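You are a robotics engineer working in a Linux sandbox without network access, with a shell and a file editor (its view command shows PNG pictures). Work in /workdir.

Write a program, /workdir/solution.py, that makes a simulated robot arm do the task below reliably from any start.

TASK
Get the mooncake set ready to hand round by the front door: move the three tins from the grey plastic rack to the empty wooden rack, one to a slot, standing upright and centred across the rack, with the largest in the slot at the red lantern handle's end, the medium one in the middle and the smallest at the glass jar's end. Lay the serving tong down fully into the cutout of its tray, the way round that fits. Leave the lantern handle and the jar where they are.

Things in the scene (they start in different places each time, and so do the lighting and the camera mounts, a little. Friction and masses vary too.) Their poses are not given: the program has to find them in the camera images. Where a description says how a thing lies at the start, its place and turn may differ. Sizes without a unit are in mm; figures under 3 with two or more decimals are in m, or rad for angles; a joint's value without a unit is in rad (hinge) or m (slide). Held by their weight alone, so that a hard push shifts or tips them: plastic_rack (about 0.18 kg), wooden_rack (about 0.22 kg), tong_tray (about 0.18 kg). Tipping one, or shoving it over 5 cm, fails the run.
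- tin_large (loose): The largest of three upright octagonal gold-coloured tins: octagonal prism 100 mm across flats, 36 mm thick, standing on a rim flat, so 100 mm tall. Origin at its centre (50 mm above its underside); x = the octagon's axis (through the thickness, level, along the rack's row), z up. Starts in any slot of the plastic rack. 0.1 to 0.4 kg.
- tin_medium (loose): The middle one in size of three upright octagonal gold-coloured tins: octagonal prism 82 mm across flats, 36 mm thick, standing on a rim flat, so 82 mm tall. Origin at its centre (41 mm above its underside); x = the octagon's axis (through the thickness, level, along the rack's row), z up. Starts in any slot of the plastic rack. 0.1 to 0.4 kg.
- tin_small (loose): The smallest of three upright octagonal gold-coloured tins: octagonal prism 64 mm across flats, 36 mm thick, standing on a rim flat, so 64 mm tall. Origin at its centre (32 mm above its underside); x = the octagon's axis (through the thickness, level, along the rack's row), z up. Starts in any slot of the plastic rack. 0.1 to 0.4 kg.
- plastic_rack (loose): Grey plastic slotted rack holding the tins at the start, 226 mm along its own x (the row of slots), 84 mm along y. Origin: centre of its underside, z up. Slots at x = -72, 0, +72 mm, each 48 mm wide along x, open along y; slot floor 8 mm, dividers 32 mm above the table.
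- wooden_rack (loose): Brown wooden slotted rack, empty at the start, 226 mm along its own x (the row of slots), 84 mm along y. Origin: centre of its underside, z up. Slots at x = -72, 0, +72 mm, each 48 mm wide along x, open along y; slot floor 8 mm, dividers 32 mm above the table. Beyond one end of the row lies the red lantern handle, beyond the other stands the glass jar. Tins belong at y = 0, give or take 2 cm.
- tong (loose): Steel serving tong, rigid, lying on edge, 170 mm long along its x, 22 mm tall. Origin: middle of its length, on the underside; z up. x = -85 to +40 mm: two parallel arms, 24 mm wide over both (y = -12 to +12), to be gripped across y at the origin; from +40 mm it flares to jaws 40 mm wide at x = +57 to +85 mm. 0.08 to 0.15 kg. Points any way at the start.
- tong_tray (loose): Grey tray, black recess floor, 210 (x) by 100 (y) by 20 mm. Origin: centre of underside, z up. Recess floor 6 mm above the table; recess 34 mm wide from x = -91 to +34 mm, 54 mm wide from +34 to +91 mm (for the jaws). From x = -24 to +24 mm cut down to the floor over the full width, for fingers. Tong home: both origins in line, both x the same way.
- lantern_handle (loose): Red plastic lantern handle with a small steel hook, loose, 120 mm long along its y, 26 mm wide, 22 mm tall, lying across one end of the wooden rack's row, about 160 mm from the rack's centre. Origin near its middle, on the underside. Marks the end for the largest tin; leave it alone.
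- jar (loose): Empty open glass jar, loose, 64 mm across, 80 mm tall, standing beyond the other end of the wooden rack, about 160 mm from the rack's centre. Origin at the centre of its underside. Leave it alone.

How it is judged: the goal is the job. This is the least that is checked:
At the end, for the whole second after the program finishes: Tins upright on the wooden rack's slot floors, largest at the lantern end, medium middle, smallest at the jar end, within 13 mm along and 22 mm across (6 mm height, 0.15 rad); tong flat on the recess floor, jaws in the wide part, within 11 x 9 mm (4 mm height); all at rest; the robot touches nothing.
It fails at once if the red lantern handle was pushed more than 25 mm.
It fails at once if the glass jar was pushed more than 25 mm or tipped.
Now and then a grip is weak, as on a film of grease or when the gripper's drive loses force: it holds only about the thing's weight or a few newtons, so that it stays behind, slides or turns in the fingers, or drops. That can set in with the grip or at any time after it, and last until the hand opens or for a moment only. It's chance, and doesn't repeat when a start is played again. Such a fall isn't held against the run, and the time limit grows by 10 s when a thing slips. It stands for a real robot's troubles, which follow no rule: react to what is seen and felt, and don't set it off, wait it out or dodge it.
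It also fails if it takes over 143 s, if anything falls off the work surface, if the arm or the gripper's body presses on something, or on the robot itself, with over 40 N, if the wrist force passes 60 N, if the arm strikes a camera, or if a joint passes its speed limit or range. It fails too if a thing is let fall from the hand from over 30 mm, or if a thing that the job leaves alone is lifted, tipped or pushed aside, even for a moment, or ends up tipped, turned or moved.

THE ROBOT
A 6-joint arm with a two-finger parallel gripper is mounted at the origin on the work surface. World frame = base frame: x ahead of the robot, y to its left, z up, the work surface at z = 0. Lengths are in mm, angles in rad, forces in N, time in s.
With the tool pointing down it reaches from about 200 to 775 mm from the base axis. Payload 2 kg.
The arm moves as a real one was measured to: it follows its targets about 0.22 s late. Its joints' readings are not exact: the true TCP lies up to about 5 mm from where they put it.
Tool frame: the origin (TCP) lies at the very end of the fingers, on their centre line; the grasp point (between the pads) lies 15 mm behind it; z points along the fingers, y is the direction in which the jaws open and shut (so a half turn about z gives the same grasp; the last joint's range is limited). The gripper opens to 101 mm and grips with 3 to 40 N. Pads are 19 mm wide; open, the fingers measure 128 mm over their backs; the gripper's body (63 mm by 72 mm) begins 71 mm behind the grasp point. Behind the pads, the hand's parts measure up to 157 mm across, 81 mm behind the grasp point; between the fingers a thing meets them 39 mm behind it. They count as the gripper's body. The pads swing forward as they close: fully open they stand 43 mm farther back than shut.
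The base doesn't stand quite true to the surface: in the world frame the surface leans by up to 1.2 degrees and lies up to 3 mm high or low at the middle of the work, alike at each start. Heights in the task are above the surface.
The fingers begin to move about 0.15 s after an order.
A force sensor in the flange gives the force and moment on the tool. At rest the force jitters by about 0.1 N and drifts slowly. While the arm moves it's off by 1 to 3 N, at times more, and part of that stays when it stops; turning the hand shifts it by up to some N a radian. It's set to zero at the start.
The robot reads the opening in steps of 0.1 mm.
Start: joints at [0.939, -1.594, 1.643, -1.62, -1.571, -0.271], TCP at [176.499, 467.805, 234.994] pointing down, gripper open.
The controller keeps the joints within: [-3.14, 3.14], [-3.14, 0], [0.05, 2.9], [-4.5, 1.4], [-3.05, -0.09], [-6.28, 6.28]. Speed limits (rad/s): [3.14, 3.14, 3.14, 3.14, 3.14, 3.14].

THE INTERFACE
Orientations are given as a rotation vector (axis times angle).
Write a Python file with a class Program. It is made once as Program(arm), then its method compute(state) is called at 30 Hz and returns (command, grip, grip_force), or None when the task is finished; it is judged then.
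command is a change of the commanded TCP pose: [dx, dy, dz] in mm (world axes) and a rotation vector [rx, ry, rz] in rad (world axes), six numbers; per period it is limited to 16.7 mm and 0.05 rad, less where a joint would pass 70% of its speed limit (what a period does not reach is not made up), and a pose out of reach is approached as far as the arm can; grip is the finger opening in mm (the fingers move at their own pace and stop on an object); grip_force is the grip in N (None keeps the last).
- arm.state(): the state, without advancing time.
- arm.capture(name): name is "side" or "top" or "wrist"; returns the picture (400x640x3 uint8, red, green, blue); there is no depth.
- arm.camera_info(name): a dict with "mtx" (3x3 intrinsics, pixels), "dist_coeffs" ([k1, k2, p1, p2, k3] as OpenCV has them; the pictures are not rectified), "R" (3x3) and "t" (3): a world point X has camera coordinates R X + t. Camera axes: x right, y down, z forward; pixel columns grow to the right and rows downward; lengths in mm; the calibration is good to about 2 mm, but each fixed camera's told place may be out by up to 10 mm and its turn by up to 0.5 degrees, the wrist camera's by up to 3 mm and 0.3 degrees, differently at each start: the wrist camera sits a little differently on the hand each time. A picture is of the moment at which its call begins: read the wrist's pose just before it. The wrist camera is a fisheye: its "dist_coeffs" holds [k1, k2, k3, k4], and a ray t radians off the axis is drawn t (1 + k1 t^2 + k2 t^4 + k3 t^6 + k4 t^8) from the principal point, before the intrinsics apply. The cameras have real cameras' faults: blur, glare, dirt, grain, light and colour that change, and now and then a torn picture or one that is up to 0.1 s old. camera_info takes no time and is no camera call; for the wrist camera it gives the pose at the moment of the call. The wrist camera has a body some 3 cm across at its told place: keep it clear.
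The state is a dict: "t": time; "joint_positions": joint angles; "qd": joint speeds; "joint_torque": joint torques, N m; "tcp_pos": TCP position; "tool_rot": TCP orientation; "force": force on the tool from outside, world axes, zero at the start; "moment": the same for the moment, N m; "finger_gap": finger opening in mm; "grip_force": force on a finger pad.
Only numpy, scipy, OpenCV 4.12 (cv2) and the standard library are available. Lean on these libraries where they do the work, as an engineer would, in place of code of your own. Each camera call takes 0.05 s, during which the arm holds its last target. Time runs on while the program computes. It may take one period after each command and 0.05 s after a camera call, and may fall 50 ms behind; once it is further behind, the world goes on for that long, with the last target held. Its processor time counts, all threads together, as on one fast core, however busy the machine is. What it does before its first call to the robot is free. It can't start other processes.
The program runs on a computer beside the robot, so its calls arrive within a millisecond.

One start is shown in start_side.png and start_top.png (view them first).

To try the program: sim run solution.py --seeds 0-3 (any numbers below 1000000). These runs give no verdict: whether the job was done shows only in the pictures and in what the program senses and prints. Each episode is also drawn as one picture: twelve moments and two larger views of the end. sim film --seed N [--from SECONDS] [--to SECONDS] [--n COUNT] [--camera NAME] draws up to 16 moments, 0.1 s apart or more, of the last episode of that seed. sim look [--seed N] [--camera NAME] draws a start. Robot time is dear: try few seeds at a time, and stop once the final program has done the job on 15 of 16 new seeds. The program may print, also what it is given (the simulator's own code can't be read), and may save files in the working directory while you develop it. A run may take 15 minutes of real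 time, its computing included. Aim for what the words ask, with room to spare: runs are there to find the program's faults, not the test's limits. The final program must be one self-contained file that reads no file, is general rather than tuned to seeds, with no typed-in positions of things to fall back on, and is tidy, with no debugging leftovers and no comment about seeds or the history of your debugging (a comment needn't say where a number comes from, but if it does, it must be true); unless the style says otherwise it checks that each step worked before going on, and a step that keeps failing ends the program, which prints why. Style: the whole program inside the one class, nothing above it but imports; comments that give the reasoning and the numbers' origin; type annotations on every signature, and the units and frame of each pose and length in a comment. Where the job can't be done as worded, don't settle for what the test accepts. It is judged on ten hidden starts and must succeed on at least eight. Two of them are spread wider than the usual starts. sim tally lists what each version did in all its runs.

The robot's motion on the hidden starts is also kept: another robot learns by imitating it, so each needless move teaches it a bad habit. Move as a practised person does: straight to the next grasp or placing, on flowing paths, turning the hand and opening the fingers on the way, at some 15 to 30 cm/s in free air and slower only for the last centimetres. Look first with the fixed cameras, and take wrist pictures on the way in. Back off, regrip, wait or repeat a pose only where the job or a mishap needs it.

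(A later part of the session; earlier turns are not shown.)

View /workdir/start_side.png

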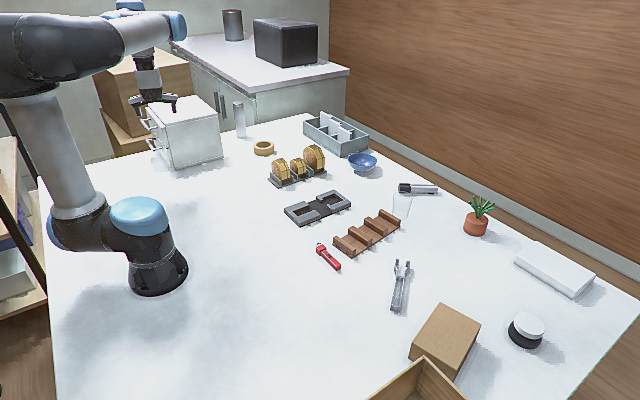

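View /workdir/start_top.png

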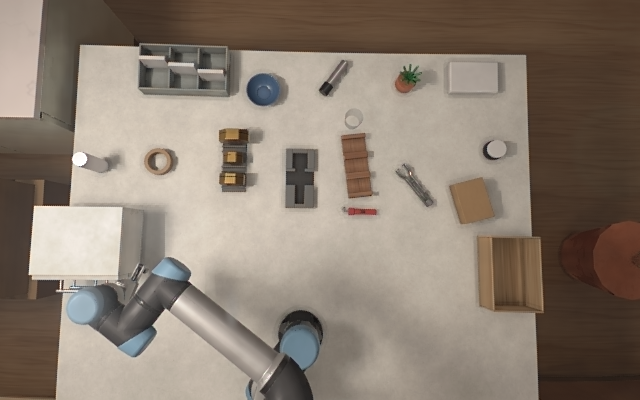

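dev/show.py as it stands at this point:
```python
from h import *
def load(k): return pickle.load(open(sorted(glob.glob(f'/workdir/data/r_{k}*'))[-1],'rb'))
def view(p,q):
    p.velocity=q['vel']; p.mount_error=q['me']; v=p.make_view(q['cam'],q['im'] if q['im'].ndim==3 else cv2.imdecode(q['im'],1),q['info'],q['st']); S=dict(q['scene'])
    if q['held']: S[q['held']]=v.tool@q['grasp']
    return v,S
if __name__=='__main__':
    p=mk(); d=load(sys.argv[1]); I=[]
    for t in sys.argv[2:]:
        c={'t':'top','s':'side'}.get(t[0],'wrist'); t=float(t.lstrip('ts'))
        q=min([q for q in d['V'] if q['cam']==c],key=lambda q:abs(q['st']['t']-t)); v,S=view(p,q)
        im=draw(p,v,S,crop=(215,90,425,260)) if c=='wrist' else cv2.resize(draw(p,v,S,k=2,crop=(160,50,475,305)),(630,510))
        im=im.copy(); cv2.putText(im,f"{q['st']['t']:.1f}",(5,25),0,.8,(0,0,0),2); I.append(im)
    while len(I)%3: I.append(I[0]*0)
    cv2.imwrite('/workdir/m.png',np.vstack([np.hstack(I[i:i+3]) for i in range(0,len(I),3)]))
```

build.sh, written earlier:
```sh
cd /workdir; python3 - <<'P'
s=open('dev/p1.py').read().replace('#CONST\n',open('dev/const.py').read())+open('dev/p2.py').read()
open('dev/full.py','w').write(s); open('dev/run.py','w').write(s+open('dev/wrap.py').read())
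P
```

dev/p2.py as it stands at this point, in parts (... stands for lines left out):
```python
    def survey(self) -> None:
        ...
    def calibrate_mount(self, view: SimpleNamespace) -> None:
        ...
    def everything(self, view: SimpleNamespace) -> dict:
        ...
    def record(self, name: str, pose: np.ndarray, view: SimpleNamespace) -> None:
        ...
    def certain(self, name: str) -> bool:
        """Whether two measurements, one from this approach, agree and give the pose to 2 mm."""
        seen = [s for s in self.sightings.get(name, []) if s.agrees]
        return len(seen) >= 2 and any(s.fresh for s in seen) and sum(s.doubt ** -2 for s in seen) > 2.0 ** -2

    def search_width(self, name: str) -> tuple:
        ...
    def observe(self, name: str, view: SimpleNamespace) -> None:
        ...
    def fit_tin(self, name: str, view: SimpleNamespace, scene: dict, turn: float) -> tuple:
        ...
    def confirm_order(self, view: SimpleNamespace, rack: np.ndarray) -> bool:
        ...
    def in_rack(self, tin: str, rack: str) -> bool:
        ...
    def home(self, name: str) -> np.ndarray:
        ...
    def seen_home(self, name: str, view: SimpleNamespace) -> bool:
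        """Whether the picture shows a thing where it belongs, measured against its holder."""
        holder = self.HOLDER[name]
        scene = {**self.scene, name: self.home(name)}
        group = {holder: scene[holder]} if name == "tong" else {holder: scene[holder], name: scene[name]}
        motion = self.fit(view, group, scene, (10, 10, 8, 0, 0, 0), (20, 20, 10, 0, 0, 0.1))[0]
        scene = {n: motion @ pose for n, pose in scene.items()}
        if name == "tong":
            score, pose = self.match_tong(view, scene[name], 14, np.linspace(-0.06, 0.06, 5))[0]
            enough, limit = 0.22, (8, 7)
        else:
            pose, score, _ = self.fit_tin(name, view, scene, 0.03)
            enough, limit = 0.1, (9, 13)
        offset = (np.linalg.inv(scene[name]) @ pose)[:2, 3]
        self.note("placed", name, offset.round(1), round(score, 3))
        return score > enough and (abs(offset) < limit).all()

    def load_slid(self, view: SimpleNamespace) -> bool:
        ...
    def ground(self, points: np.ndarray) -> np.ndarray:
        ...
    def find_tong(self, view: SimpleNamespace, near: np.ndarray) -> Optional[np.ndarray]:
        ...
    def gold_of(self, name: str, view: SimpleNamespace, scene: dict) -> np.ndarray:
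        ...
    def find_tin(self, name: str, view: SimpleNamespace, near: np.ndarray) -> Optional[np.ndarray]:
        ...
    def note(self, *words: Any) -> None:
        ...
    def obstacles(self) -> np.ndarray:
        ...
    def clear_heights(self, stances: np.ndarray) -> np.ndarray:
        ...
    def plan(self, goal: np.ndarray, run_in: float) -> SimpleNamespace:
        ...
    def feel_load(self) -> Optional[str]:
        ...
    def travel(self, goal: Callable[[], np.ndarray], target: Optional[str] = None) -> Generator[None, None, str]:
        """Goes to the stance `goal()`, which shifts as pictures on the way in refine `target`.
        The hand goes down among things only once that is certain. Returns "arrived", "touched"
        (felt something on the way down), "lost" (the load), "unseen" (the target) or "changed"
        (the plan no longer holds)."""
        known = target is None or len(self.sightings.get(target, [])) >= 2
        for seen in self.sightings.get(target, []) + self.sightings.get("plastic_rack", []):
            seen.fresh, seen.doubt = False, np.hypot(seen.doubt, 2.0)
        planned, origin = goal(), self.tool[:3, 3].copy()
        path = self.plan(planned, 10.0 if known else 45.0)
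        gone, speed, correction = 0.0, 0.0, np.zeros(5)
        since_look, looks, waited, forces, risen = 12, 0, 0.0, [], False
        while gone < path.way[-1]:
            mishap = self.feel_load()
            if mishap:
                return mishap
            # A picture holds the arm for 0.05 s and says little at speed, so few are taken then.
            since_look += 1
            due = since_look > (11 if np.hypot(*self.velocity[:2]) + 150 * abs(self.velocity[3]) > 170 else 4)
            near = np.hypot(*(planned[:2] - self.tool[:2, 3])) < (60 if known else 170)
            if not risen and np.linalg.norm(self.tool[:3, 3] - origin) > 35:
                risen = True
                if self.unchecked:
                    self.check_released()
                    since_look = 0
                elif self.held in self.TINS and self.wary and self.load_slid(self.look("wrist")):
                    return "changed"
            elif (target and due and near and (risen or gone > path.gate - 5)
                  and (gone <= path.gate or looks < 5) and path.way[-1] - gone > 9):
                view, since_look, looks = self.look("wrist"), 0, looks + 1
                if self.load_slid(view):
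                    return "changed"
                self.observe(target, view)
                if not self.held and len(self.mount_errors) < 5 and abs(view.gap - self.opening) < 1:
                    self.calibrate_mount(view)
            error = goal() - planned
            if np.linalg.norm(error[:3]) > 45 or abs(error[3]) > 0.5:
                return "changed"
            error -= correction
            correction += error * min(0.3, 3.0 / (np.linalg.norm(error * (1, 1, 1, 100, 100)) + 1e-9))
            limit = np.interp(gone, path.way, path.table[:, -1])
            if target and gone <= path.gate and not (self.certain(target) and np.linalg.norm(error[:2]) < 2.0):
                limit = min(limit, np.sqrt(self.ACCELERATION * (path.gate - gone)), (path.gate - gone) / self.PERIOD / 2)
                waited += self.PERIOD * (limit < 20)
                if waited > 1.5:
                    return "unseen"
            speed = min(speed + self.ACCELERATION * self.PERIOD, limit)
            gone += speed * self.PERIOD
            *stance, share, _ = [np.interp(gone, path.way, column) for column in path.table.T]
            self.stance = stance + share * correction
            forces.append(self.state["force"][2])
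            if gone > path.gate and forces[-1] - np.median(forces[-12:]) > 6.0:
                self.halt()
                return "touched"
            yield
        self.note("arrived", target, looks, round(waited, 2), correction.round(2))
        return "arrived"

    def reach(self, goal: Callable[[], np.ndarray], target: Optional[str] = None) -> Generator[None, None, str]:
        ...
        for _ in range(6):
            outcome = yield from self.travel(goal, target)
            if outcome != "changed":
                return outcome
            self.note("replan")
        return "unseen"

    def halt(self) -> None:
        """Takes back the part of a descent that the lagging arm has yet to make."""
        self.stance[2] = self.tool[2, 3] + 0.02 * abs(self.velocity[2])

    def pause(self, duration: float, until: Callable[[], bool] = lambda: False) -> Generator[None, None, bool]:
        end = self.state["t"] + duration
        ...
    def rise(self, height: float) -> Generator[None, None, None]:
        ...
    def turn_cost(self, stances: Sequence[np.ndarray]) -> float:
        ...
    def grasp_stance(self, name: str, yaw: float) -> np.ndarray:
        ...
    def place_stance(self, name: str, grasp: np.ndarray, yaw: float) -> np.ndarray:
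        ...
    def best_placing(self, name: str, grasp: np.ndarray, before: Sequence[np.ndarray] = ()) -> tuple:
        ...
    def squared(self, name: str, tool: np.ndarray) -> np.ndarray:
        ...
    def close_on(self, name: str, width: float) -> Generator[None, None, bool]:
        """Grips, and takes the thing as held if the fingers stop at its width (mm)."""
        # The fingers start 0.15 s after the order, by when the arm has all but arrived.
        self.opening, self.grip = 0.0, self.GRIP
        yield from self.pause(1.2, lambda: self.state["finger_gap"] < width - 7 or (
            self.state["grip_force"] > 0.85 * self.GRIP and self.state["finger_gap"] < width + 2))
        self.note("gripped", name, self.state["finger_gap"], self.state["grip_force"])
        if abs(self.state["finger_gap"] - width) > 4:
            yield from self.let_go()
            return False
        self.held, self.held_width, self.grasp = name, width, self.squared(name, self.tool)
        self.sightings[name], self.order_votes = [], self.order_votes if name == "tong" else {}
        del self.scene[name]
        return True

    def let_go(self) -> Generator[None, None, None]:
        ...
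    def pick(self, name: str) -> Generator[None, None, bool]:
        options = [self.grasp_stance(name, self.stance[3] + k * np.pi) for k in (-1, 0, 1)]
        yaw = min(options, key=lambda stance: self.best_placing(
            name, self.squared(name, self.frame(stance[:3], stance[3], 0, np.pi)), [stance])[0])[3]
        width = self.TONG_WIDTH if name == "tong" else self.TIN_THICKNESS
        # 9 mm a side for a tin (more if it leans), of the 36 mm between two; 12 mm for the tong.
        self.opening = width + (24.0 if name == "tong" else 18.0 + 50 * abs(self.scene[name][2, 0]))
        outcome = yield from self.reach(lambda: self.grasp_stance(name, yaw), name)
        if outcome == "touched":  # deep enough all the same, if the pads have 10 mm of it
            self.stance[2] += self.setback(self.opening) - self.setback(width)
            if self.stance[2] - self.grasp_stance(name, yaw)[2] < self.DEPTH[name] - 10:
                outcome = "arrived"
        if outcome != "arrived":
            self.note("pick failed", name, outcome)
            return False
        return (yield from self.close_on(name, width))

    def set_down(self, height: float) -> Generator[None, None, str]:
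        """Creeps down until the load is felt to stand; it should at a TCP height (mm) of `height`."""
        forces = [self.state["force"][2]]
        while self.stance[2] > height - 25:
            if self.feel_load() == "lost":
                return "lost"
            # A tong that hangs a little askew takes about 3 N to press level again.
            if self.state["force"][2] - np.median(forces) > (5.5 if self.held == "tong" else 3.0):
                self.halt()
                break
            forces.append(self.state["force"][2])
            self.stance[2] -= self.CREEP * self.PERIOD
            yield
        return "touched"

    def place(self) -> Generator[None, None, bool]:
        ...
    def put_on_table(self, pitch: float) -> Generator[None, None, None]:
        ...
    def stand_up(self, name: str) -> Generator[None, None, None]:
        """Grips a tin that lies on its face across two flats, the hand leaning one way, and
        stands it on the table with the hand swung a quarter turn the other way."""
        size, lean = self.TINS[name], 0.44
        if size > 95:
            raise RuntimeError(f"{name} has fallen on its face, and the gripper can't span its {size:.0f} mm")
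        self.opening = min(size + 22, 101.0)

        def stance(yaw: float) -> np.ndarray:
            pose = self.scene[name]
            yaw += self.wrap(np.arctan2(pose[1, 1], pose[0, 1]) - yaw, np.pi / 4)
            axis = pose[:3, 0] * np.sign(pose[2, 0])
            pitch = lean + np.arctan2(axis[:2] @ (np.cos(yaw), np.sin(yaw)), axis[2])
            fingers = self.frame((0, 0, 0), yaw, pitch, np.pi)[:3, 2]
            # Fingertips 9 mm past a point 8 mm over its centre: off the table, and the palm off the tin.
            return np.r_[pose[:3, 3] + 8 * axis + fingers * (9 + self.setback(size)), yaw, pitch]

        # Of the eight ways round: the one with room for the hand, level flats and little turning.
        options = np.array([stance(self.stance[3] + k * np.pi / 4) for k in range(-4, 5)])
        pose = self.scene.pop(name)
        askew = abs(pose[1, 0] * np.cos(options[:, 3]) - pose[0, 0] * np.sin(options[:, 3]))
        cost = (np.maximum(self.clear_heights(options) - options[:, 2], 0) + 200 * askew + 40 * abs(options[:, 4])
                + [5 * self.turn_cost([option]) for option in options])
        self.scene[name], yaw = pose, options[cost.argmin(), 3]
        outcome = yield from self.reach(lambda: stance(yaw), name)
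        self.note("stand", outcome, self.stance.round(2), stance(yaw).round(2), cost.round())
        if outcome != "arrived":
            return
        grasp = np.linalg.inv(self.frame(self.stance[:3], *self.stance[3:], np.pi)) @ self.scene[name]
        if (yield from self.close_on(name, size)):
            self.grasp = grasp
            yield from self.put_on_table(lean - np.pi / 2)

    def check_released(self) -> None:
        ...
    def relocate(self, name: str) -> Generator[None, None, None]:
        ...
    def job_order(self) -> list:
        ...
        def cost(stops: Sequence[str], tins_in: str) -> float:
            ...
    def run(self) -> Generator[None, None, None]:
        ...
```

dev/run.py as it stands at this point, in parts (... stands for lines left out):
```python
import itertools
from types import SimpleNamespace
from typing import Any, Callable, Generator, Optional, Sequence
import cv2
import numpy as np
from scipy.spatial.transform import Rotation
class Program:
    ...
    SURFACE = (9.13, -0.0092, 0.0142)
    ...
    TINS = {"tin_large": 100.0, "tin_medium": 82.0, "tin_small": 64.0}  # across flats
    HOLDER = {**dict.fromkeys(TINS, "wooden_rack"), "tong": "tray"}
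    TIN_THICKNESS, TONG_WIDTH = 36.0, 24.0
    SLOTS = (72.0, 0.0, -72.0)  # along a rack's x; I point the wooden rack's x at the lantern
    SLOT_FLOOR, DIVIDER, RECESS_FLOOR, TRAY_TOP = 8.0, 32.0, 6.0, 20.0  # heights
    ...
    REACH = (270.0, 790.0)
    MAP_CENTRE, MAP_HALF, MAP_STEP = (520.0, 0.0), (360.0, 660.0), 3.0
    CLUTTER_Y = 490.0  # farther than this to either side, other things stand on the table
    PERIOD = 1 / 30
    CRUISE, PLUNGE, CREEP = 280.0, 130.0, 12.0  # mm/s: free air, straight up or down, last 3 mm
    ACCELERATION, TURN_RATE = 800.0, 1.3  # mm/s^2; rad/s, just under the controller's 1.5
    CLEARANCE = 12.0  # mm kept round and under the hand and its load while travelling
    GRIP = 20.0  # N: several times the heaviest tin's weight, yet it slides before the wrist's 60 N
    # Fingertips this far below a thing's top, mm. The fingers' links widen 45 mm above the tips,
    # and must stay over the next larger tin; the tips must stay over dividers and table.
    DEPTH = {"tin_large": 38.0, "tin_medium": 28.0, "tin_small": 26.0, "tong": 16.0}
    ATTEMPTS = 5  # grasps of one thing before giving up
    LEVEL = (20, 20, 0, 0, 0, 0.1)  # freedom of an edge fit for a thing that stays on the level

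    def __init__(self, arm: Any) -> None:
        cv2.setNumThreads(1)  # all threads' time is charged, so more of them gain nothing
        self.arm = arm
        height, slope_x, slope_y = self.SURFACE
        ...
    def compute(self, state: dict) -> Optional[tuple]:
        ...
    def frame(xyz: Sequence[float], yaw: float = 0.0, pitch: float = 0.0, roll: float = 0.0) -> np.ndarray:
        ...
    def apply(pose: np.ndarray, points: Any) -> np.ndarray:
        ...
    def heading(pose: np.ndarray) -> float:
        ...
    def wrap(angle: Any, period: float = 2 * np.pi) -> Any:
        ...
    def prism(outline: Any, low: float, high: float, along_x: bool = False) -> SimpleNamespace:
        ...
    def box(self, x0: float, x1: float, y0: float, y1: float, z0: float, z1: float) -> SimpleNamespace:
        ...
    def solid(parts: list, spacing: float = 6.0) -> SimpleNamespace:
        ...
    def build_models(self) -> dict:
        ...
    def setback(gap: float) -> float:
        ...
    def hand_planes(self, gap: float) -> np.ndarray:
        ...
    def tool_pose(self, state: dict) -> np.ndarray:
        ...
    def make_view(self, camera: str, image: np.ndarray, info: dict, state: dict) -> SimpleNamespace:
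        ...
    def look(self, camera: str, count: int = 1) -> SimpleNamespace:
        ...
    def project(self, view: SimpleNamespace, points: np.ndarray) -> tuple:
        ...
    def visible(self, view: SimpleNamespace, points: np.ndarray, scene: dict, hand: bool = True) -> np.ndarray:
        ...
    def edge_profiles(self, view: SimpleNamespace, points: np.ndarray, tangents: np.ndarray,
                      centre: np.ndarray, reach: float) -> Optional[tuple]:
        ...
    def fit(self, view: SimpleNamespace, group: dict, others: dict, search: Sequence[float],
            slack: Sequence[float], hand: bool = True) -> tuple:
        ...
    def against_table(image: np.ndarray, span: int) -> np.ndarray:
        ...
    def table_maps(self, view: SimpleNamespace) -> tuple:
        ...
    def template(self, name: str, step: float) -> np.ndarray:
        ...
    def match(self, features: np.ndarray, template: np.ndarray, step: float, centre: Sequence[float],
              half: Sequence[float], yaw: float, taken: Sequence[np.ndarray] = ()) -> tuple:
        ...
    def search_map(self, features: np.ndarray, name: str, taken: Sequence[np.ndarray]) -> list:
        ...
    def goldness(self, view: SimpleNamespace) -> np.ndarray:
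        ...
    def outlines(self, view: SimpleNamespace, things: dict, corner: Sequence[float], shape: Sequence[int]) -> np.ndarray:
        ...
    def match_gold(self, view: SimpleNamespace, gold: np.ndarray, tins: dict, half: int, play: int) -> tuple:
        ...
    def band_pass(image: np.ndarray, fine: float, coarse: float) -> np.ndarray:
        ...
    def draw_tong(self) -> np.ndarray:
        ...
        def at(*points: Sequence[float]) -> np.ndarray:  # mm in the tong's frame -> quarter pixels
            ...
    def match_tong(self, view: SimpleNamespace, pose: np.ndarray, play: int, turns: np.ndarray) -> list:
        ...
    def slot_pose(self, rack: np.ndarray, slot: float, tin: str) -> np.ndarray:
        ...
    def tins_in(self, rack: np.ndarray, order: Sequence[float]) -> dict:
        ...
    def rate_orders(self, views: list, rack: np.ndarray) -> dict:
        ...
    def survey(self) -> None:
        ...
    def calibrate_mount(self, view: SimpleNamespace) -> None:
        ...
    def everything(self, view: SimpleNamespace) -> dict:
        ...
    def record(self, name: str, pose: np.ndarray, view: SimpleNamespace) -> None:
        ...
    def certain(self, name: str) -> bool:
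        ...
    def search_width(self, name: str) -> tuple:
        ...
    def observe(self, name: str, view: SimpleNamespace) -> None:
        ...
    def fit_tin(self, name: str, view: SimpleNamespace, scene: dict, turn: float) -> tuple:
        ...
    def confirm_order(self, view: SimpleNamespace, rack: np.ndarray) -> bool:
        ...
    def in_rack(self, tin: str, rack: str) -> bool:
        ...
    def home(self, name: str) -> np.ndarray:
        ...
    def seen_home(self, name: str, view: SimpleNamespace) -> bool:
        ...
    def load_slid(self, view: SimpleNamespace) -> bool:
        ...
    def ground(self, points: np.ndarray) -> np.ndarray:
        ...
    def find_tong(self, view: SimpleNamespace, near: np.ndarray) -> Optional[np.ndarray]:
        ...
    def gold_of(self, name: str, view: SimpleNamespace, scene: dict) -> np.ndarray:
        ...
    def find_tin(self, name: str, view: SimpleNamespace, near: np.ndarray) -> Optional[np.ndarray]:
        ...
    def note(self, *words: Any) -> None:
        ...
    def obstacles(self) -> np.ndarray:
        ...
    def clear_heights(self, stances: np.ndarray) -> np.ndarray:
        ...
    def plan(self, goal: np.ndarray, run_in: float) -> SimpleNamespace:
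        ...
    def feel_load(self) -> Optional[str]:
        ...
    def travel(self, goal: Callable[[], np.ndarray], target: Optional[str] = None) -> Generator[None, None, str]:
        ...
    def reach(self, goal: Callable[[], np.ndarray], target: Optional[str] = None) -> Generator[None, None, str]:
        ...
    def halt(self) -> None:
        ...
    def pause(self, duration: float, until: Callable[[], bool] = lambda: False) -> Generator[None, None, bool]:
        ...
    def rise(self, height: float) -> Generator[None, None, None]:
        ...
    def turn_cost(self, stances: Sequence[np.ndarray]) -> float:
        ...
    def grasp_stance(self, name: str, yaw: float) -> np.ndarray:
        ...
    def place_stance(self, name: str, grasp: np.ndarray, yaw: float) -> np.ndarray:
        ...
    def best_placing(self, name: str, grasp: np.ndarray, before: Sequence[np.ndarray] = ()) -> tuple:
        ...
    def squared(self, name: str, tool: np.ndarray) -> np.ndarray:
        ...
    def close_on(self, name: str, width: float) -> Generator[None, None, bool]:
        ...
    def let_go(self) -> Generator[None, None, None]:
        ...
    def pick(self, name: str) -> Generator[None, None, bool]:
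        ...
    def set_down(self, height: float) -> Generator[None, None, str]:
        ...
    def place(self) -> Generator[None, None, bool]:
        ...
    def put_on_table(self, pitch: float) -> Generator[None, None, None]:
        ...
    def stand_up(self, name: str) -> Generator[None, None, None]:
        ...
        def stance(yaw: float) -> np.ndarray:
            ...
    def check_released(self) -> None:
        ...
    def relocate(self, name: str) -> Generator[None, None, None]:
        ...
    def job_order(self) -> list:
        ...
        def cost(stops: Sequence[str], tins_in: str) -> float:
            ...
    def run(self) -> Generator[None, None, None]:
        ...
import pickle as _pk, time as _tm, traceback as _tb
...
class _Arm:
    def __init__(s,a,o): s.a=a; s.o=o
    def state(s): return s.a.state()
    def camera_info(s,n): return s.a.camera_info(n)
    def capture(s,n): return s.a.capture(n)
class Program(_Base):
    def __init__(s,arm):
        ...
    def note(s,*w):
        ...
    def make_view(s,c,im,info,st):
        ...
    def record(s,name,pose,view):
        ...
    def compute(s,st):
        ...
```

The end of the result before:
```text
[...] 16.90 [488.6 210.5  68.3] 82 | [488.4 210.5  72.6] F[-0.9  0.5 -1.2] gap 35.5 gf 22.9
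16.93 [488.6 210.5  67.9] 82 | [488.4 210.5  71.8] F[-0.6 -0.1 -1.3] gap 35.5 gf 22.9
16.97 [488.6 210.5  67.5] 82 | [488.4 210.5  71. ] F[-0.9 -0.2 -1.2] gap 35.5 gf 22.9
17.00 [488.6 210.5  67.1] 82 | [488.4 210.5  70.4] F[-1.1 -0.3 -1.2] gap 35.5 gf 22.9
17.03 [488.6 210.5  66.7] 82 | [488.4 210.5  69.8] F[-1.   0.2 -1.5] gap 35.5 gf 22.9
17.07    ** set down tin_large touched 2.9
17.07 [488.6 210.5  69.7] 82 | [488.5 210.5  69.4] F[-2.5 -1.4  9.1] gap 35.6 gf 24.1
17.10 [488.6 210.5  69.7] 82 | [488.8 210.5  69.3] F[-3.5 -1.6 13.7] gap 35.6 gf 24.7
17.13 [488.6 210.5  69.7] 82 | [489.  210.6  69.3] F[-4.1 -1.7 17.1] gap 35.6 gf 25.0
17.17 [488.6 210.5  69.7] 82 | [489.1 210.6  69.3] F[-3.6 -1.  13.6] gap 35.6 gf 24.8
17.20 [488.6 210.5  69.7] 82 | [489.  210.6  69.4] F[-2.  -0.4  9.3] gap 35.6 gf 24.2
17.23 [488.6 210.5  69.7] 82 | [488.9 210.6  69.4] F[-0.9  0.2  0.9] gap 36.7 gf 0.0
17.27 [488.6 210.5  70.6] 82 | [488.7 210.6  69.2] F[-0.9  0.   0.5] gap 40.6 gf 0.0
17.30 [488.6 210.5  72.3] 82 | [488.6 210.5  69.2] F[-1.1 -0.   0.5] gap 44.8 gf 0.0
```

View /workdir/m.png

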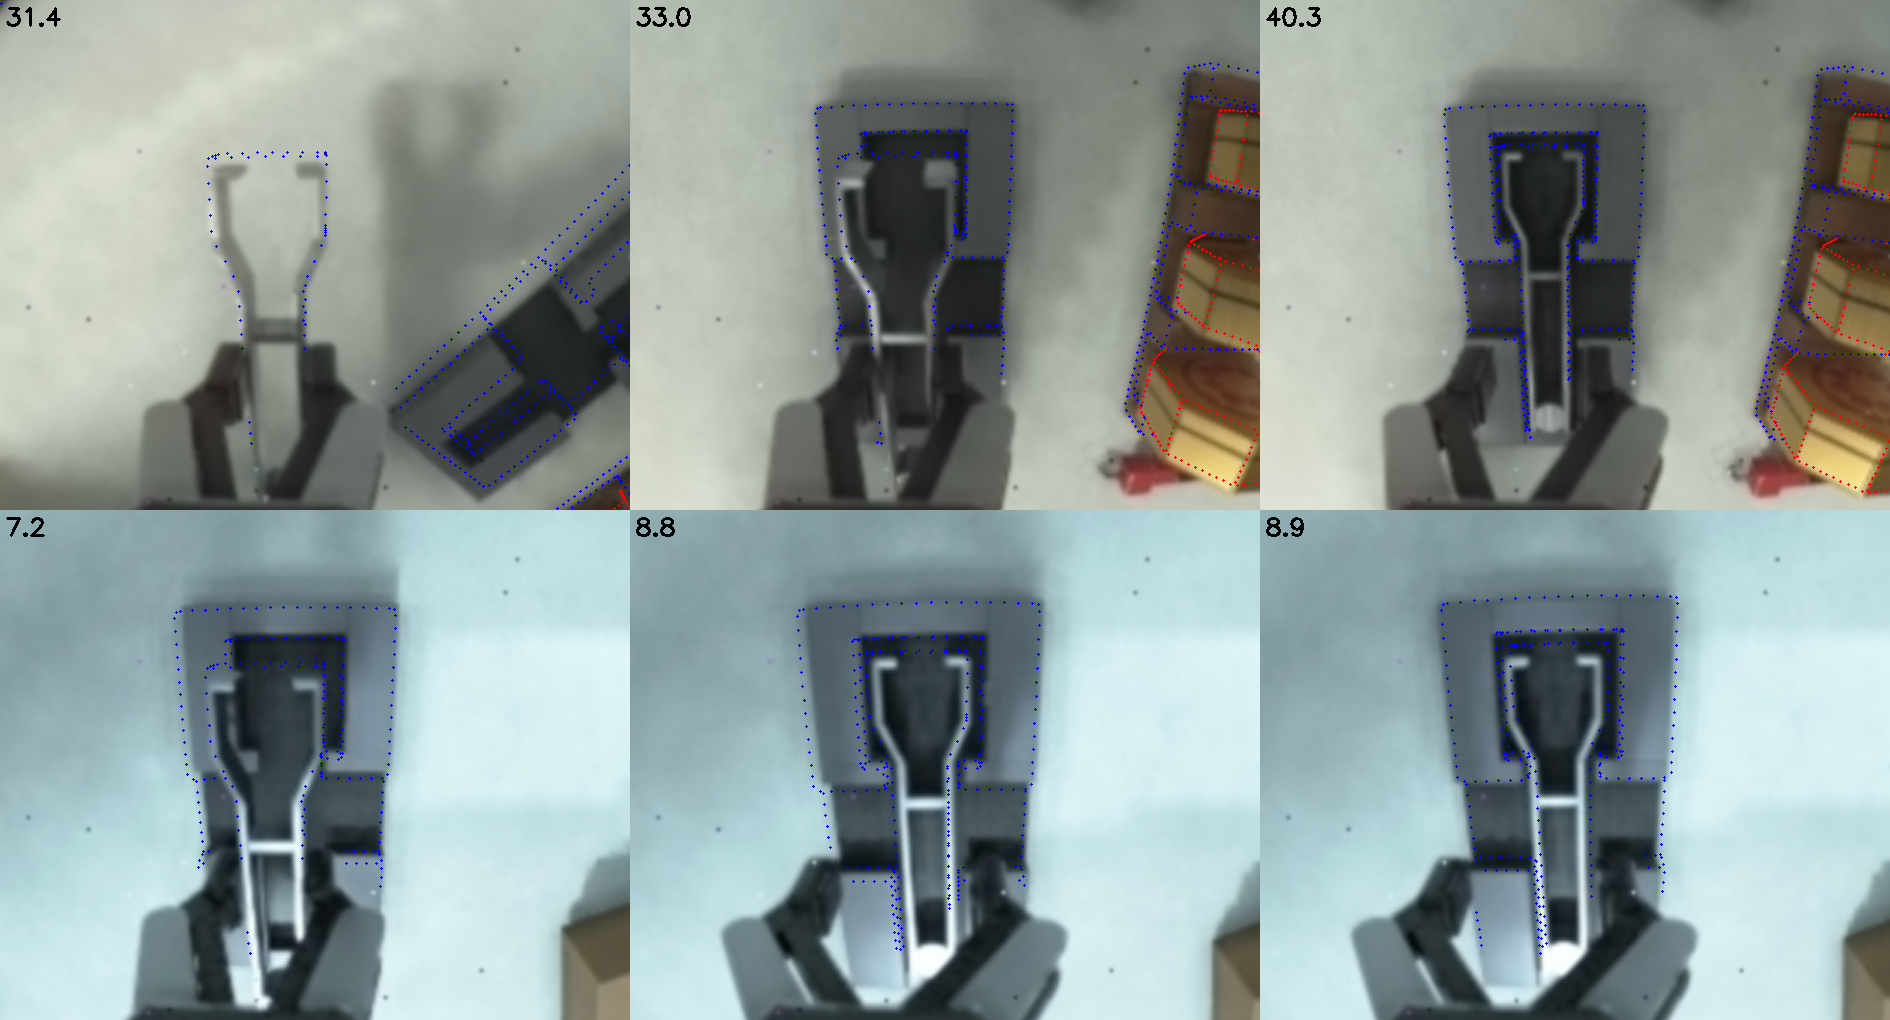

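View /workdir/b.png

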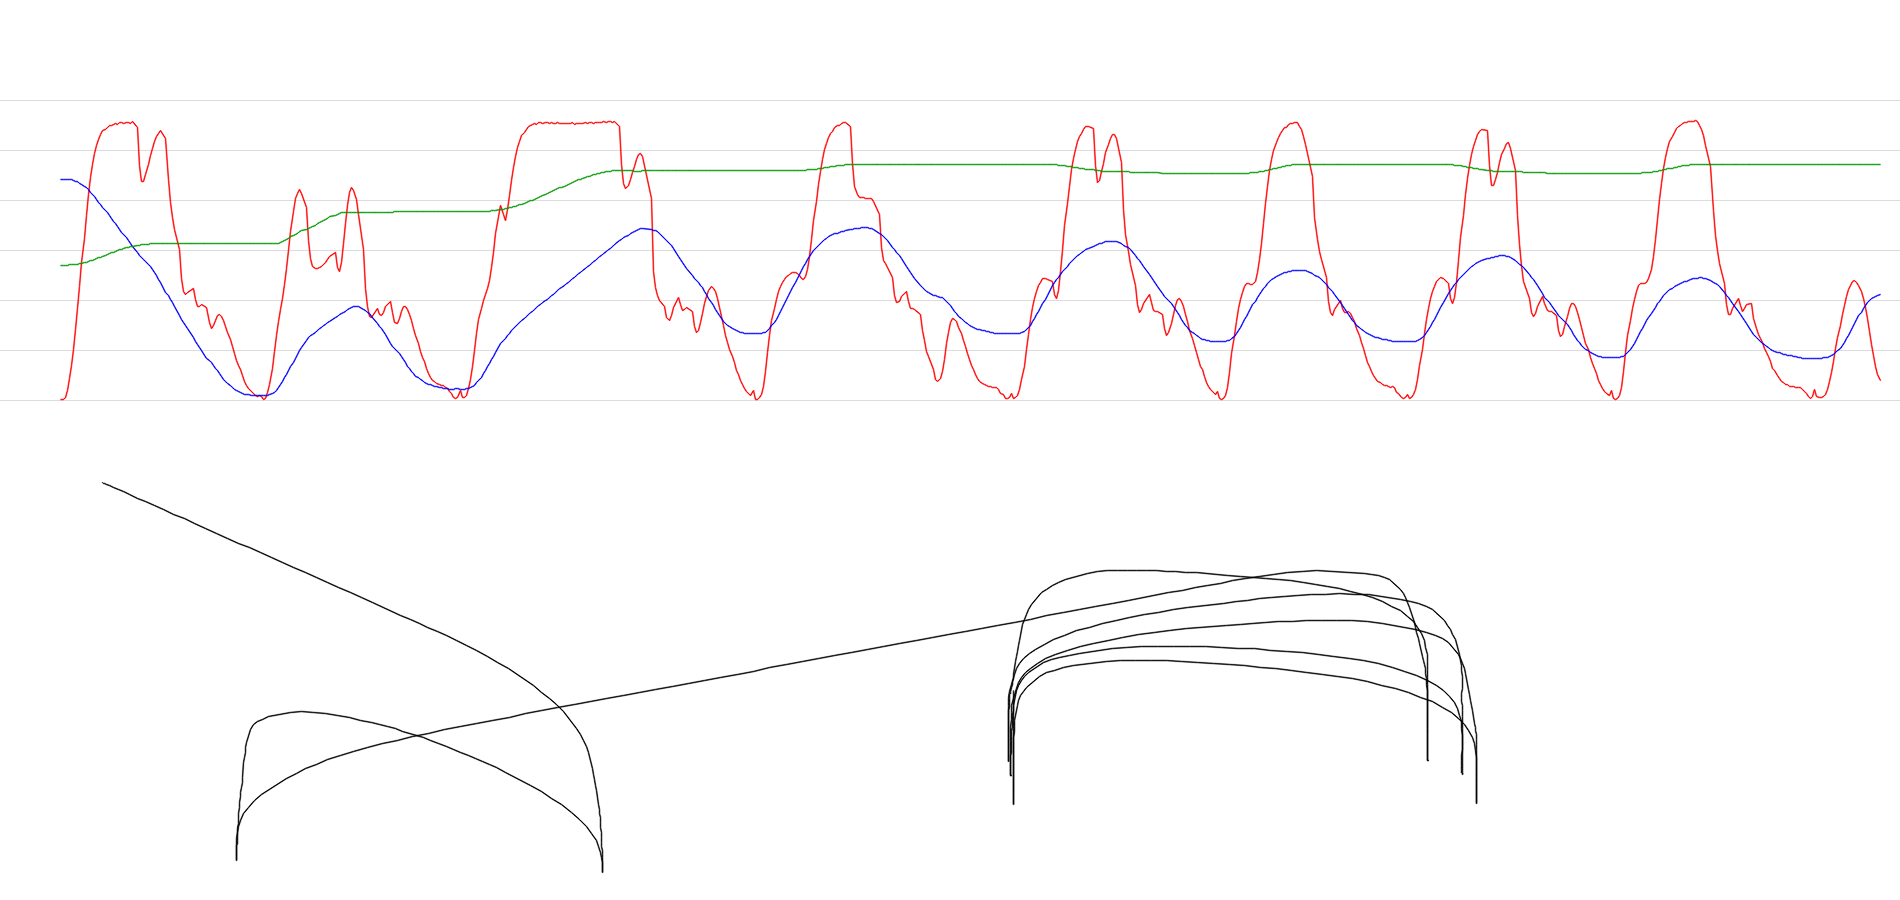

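```bash
cd /workdir; cat > dev/t11.py <<'E'
from show import *
p=mk(); A={0:[],1:[]}
for f in sorted(glob.glob('data/r_*')):
    d=pickle.load(open(f,'rb'))
    for t,w in d['N']:
        if w[:2]==('placed','tong'):
            q=min([q for q in d['V'] if q['cam']=='wrist'],key=lambda q:abs(q['st']['t']-t)); v,S=view(p,q); p.scene=S
            M=p.fit(v,{'tray':S['tray']},S,(10,10,8,0,0,0),(20,20,10,0,0,.1))[0]; s,T=p.match_tong(v,M@p.home('tong'),14,np.linspace(-.06,.06,5))[0]
            x,y=np.meshgrid(np.arange(-110,110,.125),np.arange(-30,30,.125)); P=p.apply(T,np.c_[x.ravel(),y.ravel(),np.full(x.size,22)])
            im=cv2.remap(v.image,p.project(v,P)[0].reshape(*x.shape,2).astype('f4'),None,cv2.INTER_CUBIC).mean(2)
            A[int(T[:3,0]@v.tool[:3,0]>0)].append(im/np.percentile(im,98)*255)
im=np.vstack([np.mean(a,0) for a in A.values()]).clip(0,255).astype('u1'); print([len(a) for a in A.values()])
for x in(-91,-85,40,57,85,91): cv2.line(im,((x+110)*8,0),((x+110)*8,2000),255,1)
cv2.imwrite('m.png',im)
E
python3 dev/t11.py
```

View /workdir/m.png

```text
[11, 9]
```

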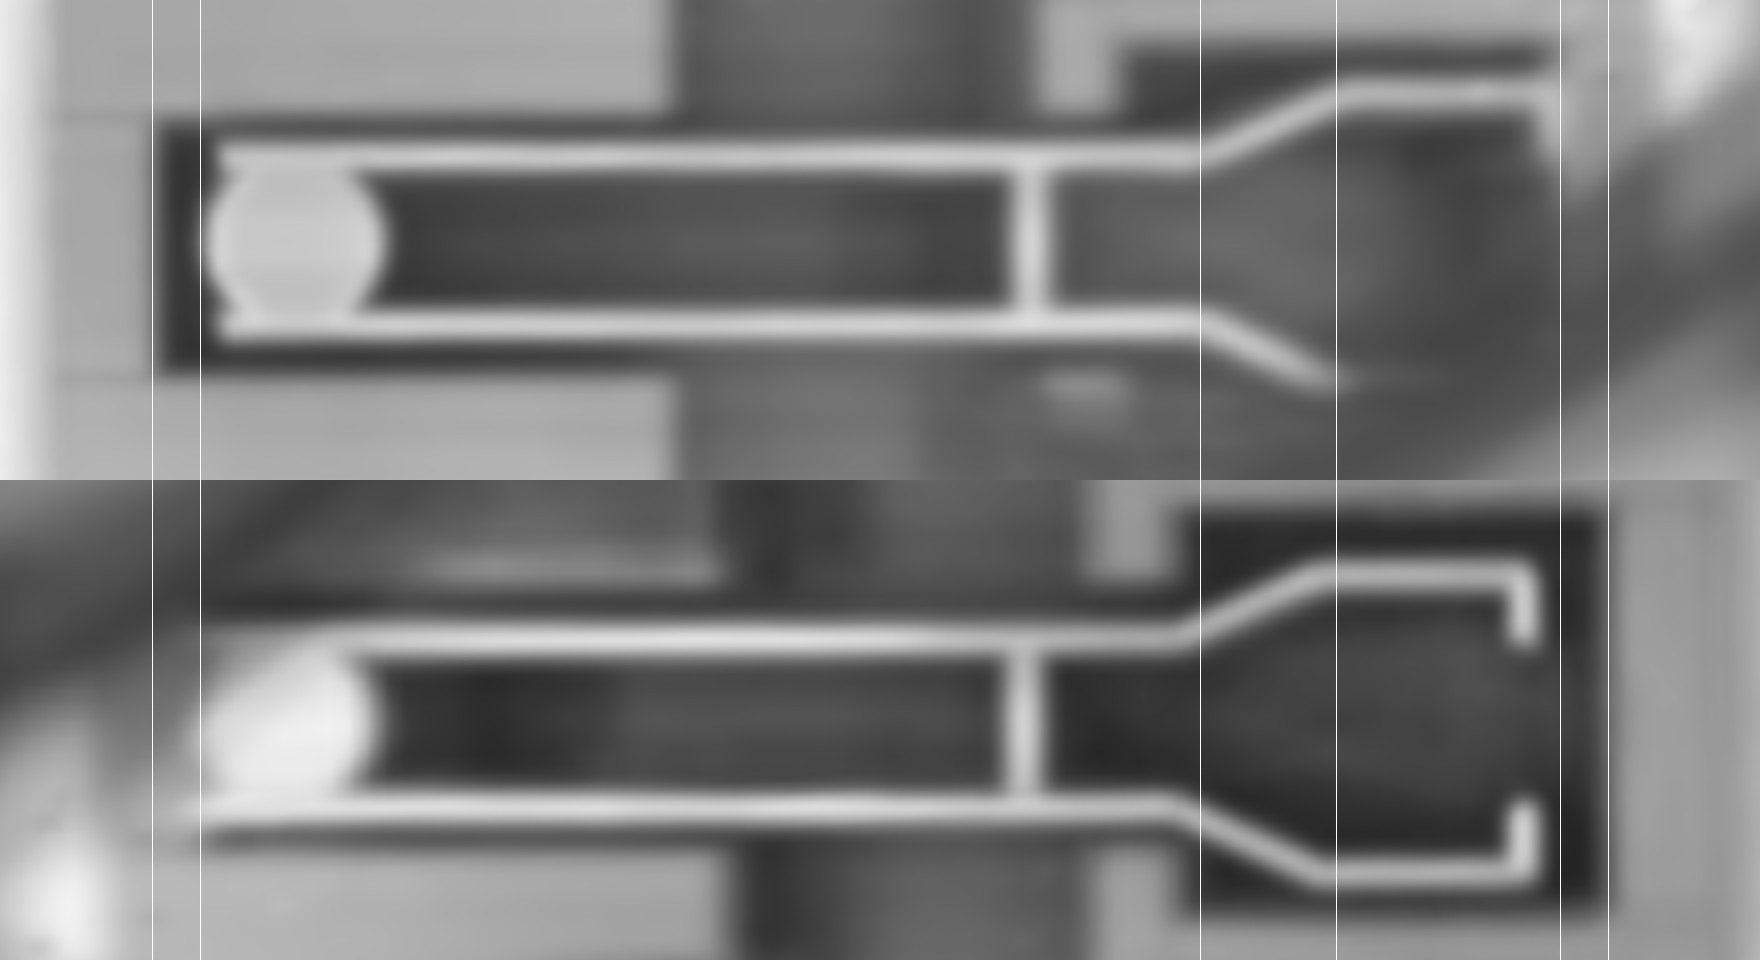

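```bash
cd /workdir; python3 - <<'E'
s=open('dev/p2.py').read()
s=s.replace("enough, limit = 0.22, (8, 7)","enough, limit = 0.15, (8, 7)")
s=s.replace("""            if gone > path.gate and forces[-1] - np.median(forces[-12:]) > 6.0:""","""            if gone > path.gate and forces[-1] - np.median(forces[-12:]) > max(6.0, self.touch_force()):""")
s=s.replace("""            if self.feel_load() == "lost":
                return "lost"
            # A tong that hangs a little askew takes about 3 N to press level again.
            if self.state["force"][2] - np.median(forces) > (5.5 if self.held == "tong" else 3.0):
""","""            mishap = self.feel_load()
            if mishap == "lost":
                return "lost"
            # Fingers that slip just as the load lands pass on no force.
            if self.state["force"][2] - np.median(forces) > self.touch_force() or mishap and self.tool[2, 3] < height + 1:
""")
s=s.replace("""    def halt(self)""","""    def touch_force(self) -> float:
        \"\"\"The rise in upward force (N) that means the load stands; the sensor wanders by 1 N at a
        creep. Pressing level a tong that hangs askew takes a sixth of the grip, so it gets more.\"\"\"
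        return 0.28 * self.grip if self.held == "tong" else 3.0

    def halt(self)""")
s=s.replace('''give the pose to 2 mm."""
        seen = [s for s in self.sightings.get(name, []) if s.agrees]
        return len(seen) >= 2 and any(s.fresh for s in seen) and sum(s.doubt ** -2 for s in seen) > 2.0 ** -2''','''give the pose well enough:
        to 2 mm for the tong's 5 mm of play in its recess, to 2.5 mm for a tin's 6 mm in a slot."""
        seen = [s for s in self.sightings.get(name, []) if s.agrees]
        enough = 2.0 if name in ("tong", "tray") else 2.5
        return len(seen) >= 2 and any(s.fresh for s in seen) and sum(s.doubt ** -2 for s in seen) > enough ** -2''')
s=s.replace('self.state["finger_gap"] < width + 2))','self.state["finger_gap"] < width + 5))').replace('- width) > 4:','- width) > 5:')
s=s.replace("self.held, self.held_width, self.grasp = name, width,",'self.held, self.held_width, self.grasp = name, self.state["finger_gap"],')
a=s.index("        size, lean = self.TINS[name], 0.44"); b=s.index("        # Of the eight ways round")
s=s[:a]+'''        # The hand's lean, its turn from a flat, the pads' distance (mm) from the tin's centre, and
        # the width there. The large tin's flats are as far apart as the fingers open, so it is
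        # pinched off centre on two faces that slant by 22.5 degrees, which the pads' friction holds.
        lean, twist, aside, width = (0.25, np.pi / 8, 31.0, 93.0) if name == "tin_large" else (0.44, 0.0, 0.0, self.TINS[name])
        self.opening = min(width + 22, 101.0)

        def stance(yaw: float) -> np.ndarray:
            pose = self.scene[name]
            yaw += self.wrap(np.arctan2(pose[1, 1], pose[0, 1]) + twist - yaw, np.pi / 4)
            axis = pose[:3, 0] * np.sign(pose[2, 0])
            slope = np.arctan2(axis[:2] @ (np.cos(yaw), np.sin(yaw)), axis[2])
            # The fingertips go 12 mm past a point 8 mm over its middle plane, and so stay off the table.
            point = pose[:3, 3] + self.frame((0, 0, 0), yaw, slope)[:3, :3] @ (aside, 0, 8)
            return np.r_[point + self.frame((0, 0, 0), yaw, slope + lean)[:3, 2] * -(12 + self.setback(width)), yaw, slope + lean]

'''+s[b:]
s=s.replace("self.close_on(name, size)","self.close_on(name, width)")
open('dev/p2.py','w').write(s)
E
sh dev/build.sh; sed "s/^INJECT={}/INJECT={'tin_large':1.9,'tin_medium':1.7}/" dev/run.py > dev/inj.py; sed -i 's/ATTEMPTS = 5/ATTEMPTS = 4/' dev/inj.py; sim run dev/inj.py --seeds 103,104,106,3
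```

```text
seed 103: ran (51.38 s, 1.8 s of it while the program computed)
  peaks (forces smoothed over 0.04 s; joint_speed as a share of its limit): {'wrist_N': 13.96, 'joint_speed': 0.34}
  printed:
    INJECT tin_large [473.  39. 157.] [  78. -267.   20.    0.]
    5.8 slip felt
    5.8 replan
    6.1 set down tin_large lost 101.5
    7.5 find tin 0.63 0.26 [494.9 -92.8  70. ] [ 1.   -0.06  0.  ]
    15.9 set down tin_large touched 0.2
    16.7 placed tin_large [0.4 0.2] 0.25
    INJECT tin_medium [572.  85. 129.] [  46. -276.    4.    0.]
    22.4 slip felt
    22.4 replan
    22.6 set down tin_medium lost 76.4
    24.1 find tin 0.65 0.23 [582.   57.4  41. ] [ 0.99  0.11 -0.  ]
    32.3 set down tin_medium touched 5.5
    33.1 placed tin_medium [-0.2  0.2] 0.261
    41.2 set down tin_small touched -0.4
    42.0 placed tin_small [ 0.5 -0.4] 0.193
    48.7 set down tong touched -0.1
    49.9 placed tong [-1.  2.] 0.359
    log 219988.12 mount [1.2 1.4 1.3 1.4 1.3] todo []
seed 104: ran (69.5 s, 3.07 s of it while the program computed)
  peaks (forces smoothed over 0.04 s; joint_speed as a share of its limit): {'wrist_N': 34.19, 'joint_speed': 0.41}
  printed:
    7.9 set down tong touched -0.5
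    8.6 placed tong [2. 0.] 0.448
    13.4 slip felt
    13.4 replan
    13.7 set down tin_large lost 79.7
    15.1 slot 0.13 0.22
    15.1 find tin 0.44 0.11 [553.  102.4  82. ] [0.08 1.   0.  ]
    18.9 slot 0.16 0.13
    18.9 find tin 0.6 0.26 [380.5 160.1  10.8] [0.25 0.17 0.95]
    24.6 stand touched [ 3.7054e+02  1.5198e+02 -7.4300e+00 -2.8100e+00 -5.0000e-02] [ 3.7054e+02  1.5198e+02 -1.5730e+01 -2.8100e+00 -5.0000e-02] [136. 147. 109.  62.  83. 124. 138. 114. 132.]
    27.6 find tin 0.6 0.19 [387.3 160.7  18. ] [ 0.  0. -1.]
    32.1 stand arrived [ 3.6972e+02  1.5361e+02 -1.5970e+01 -2.8000e+00  2.5000e-01] [ 3.6972e+02  1.5361e+02 -1.5970e+01 -2.8000e+00  2.5000e-01] [177.  74.  70.  56.  52.  66.  70.  74.  77.]
    37.9 on table touched [239.3 163.7  77.4  -2.5  -1.3] -3.1
    42.1 find tin 0.6 0.21 [260.3 198.8  50. ] [ 0.84  0.54 -0.  ]
    51.9 set down tin_large touched -0.3
    52.6 placed tin_large [-0.1 -0.8] 0.238
    INJECT tin_medium [569.  81. 129.] [-85. 223. -25.  -0.]
    57.6 slip felt
    57.6 replan
    57.9 set down tin_medium lost 50.4
    59.7 slot 0.21 0.83
    59.7 placed tin_medium [-0.4  4.9] 0.213
    59.7 placed tin_large [-0.2 -0.7] 0.14
    66.8 set down tin_small touched -0.1
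    68.0 placed tin_small [-0.1 -0.2] 0.22
    log 220004.24 mount [-0.9 -0.6 -0.7 -0.7 -0.8] todo []
seed 106: ran (69.46 s, 2.48 s of it while the program computed)
  peaks (forces smoothed over 0.04 s; joint_speed as a share of its limit): {'wrist_N': 15.76, 'joint_speed': 0.53}
  printed:
    9.0 set down tong touched -0.8
    9.7 placed tong [-1.  0.] 0.59
    INJECT tin_large [552.  40. 172.] [-89. 265.   9.   0.]
    14.8 slip felt
    14.8 replan
    15.1 set down tin_large lost 115.4
    16.6 find tin 0.64 0.27 [448.4  49.8  18. ] [ 0. -0. -1.]
    21.2 stand arrived [ 4.5723e+02  6.7960e+01 -1.5970e+01  1.1800e+00  2.5000e-01] [ 4.5723e+02  6.7960e+01 -1.5970e+01  1.1800e+00  2.5000e-01] [47. 43. 39. 35. 31. 32. 36. 40. 44.]
    27.3 on table touched [378.1  37.9  77.4   3.2  -1.3] -0.1
    31.5 find tin 0.68 0.27 [416.3  12.   50. ] [ 0.99  0.1  -0.  ]
    38.2 replan
    41.5 set down tin_large touched 0.4
    42.2 placed tin_large [1.6 1. ] 0.171
    INJECT tin_medium [563.  63. 131.] [ -6. 279.   6.  -0.]
    47.6 slip felt
    47.6 replan
    47.9 set down tin_medium lost 79.0
    49.4 slot 0.09 0.44
    49.4 find tin 0.63 0.24 [535.9  98.6  41. ] [-0.39  0.92  0.  ]
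    49.4 placed tin_large [0.4 0.2] 0.253
    57.6 set down tin_medium touched 5.1
    58.3 placed tin_medium [ 0.3 -0.4] 0.171
    62.0 slip felt
    62.0 replan
    66.8 set down tin_small touched 2.4
    68.0 placed tin_small [ 0.1 -2.6] 0.205
    log 220009.22 mount [0.1 0.4 0.3 0.4 0.3] todo []
seed 3: ran (30.92 s, 0.72 s of it while the program computed)
  peaks (forces smoothed over 0.04 s; joint_speed as a share of its limit): {'wrist_N': 18.93, 'joint_speed': 0.52}
  printed:
    7.1 set down tong touched -0.7
    7.9 placed tong [ 1. -1.] 0.314
    INJECT tin_large [547. -65. 159.] [ 32. 122. -56.  -0.]
    13.2 slip felt
    13.2 replan
    13.4 set down tin_large lost 56.6
    15.2 slot 0.2 0.85
    15.2 placed tin_large [0.2 0.2] 0.21
    INJECT tin_medium [490. -37. 176.] [-68. 103. -30.  -0.]
    19.9 slip felt
    19.9 replan
    20.2 set down tin_medium lost 83.5
    21.8 slot 0.18 0.83
    21.8 placed tin_medium [2.3 3.3] 0.182
    21.8 placed tin_large [ 0.2 -0.4] 0.24
    28.2 set down tin_small touched -0.5
    29.5 placed tin_small [-0.3 -1.6] 0.225
    log 219964.46 mount [-0.2 -0.   0.1  0.1  0.1] todo []
seed 3 drawn, picture: /workdir/pics/film_31_3.png
seed 103 drawn, picture: /workdir/pics/film_31_103.png
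seed 104 drawn, picture: /workdir/pics/film_31_104.png
seed 106 drawn, picture: /workdir/pics/film_31_106.png
4 run
```

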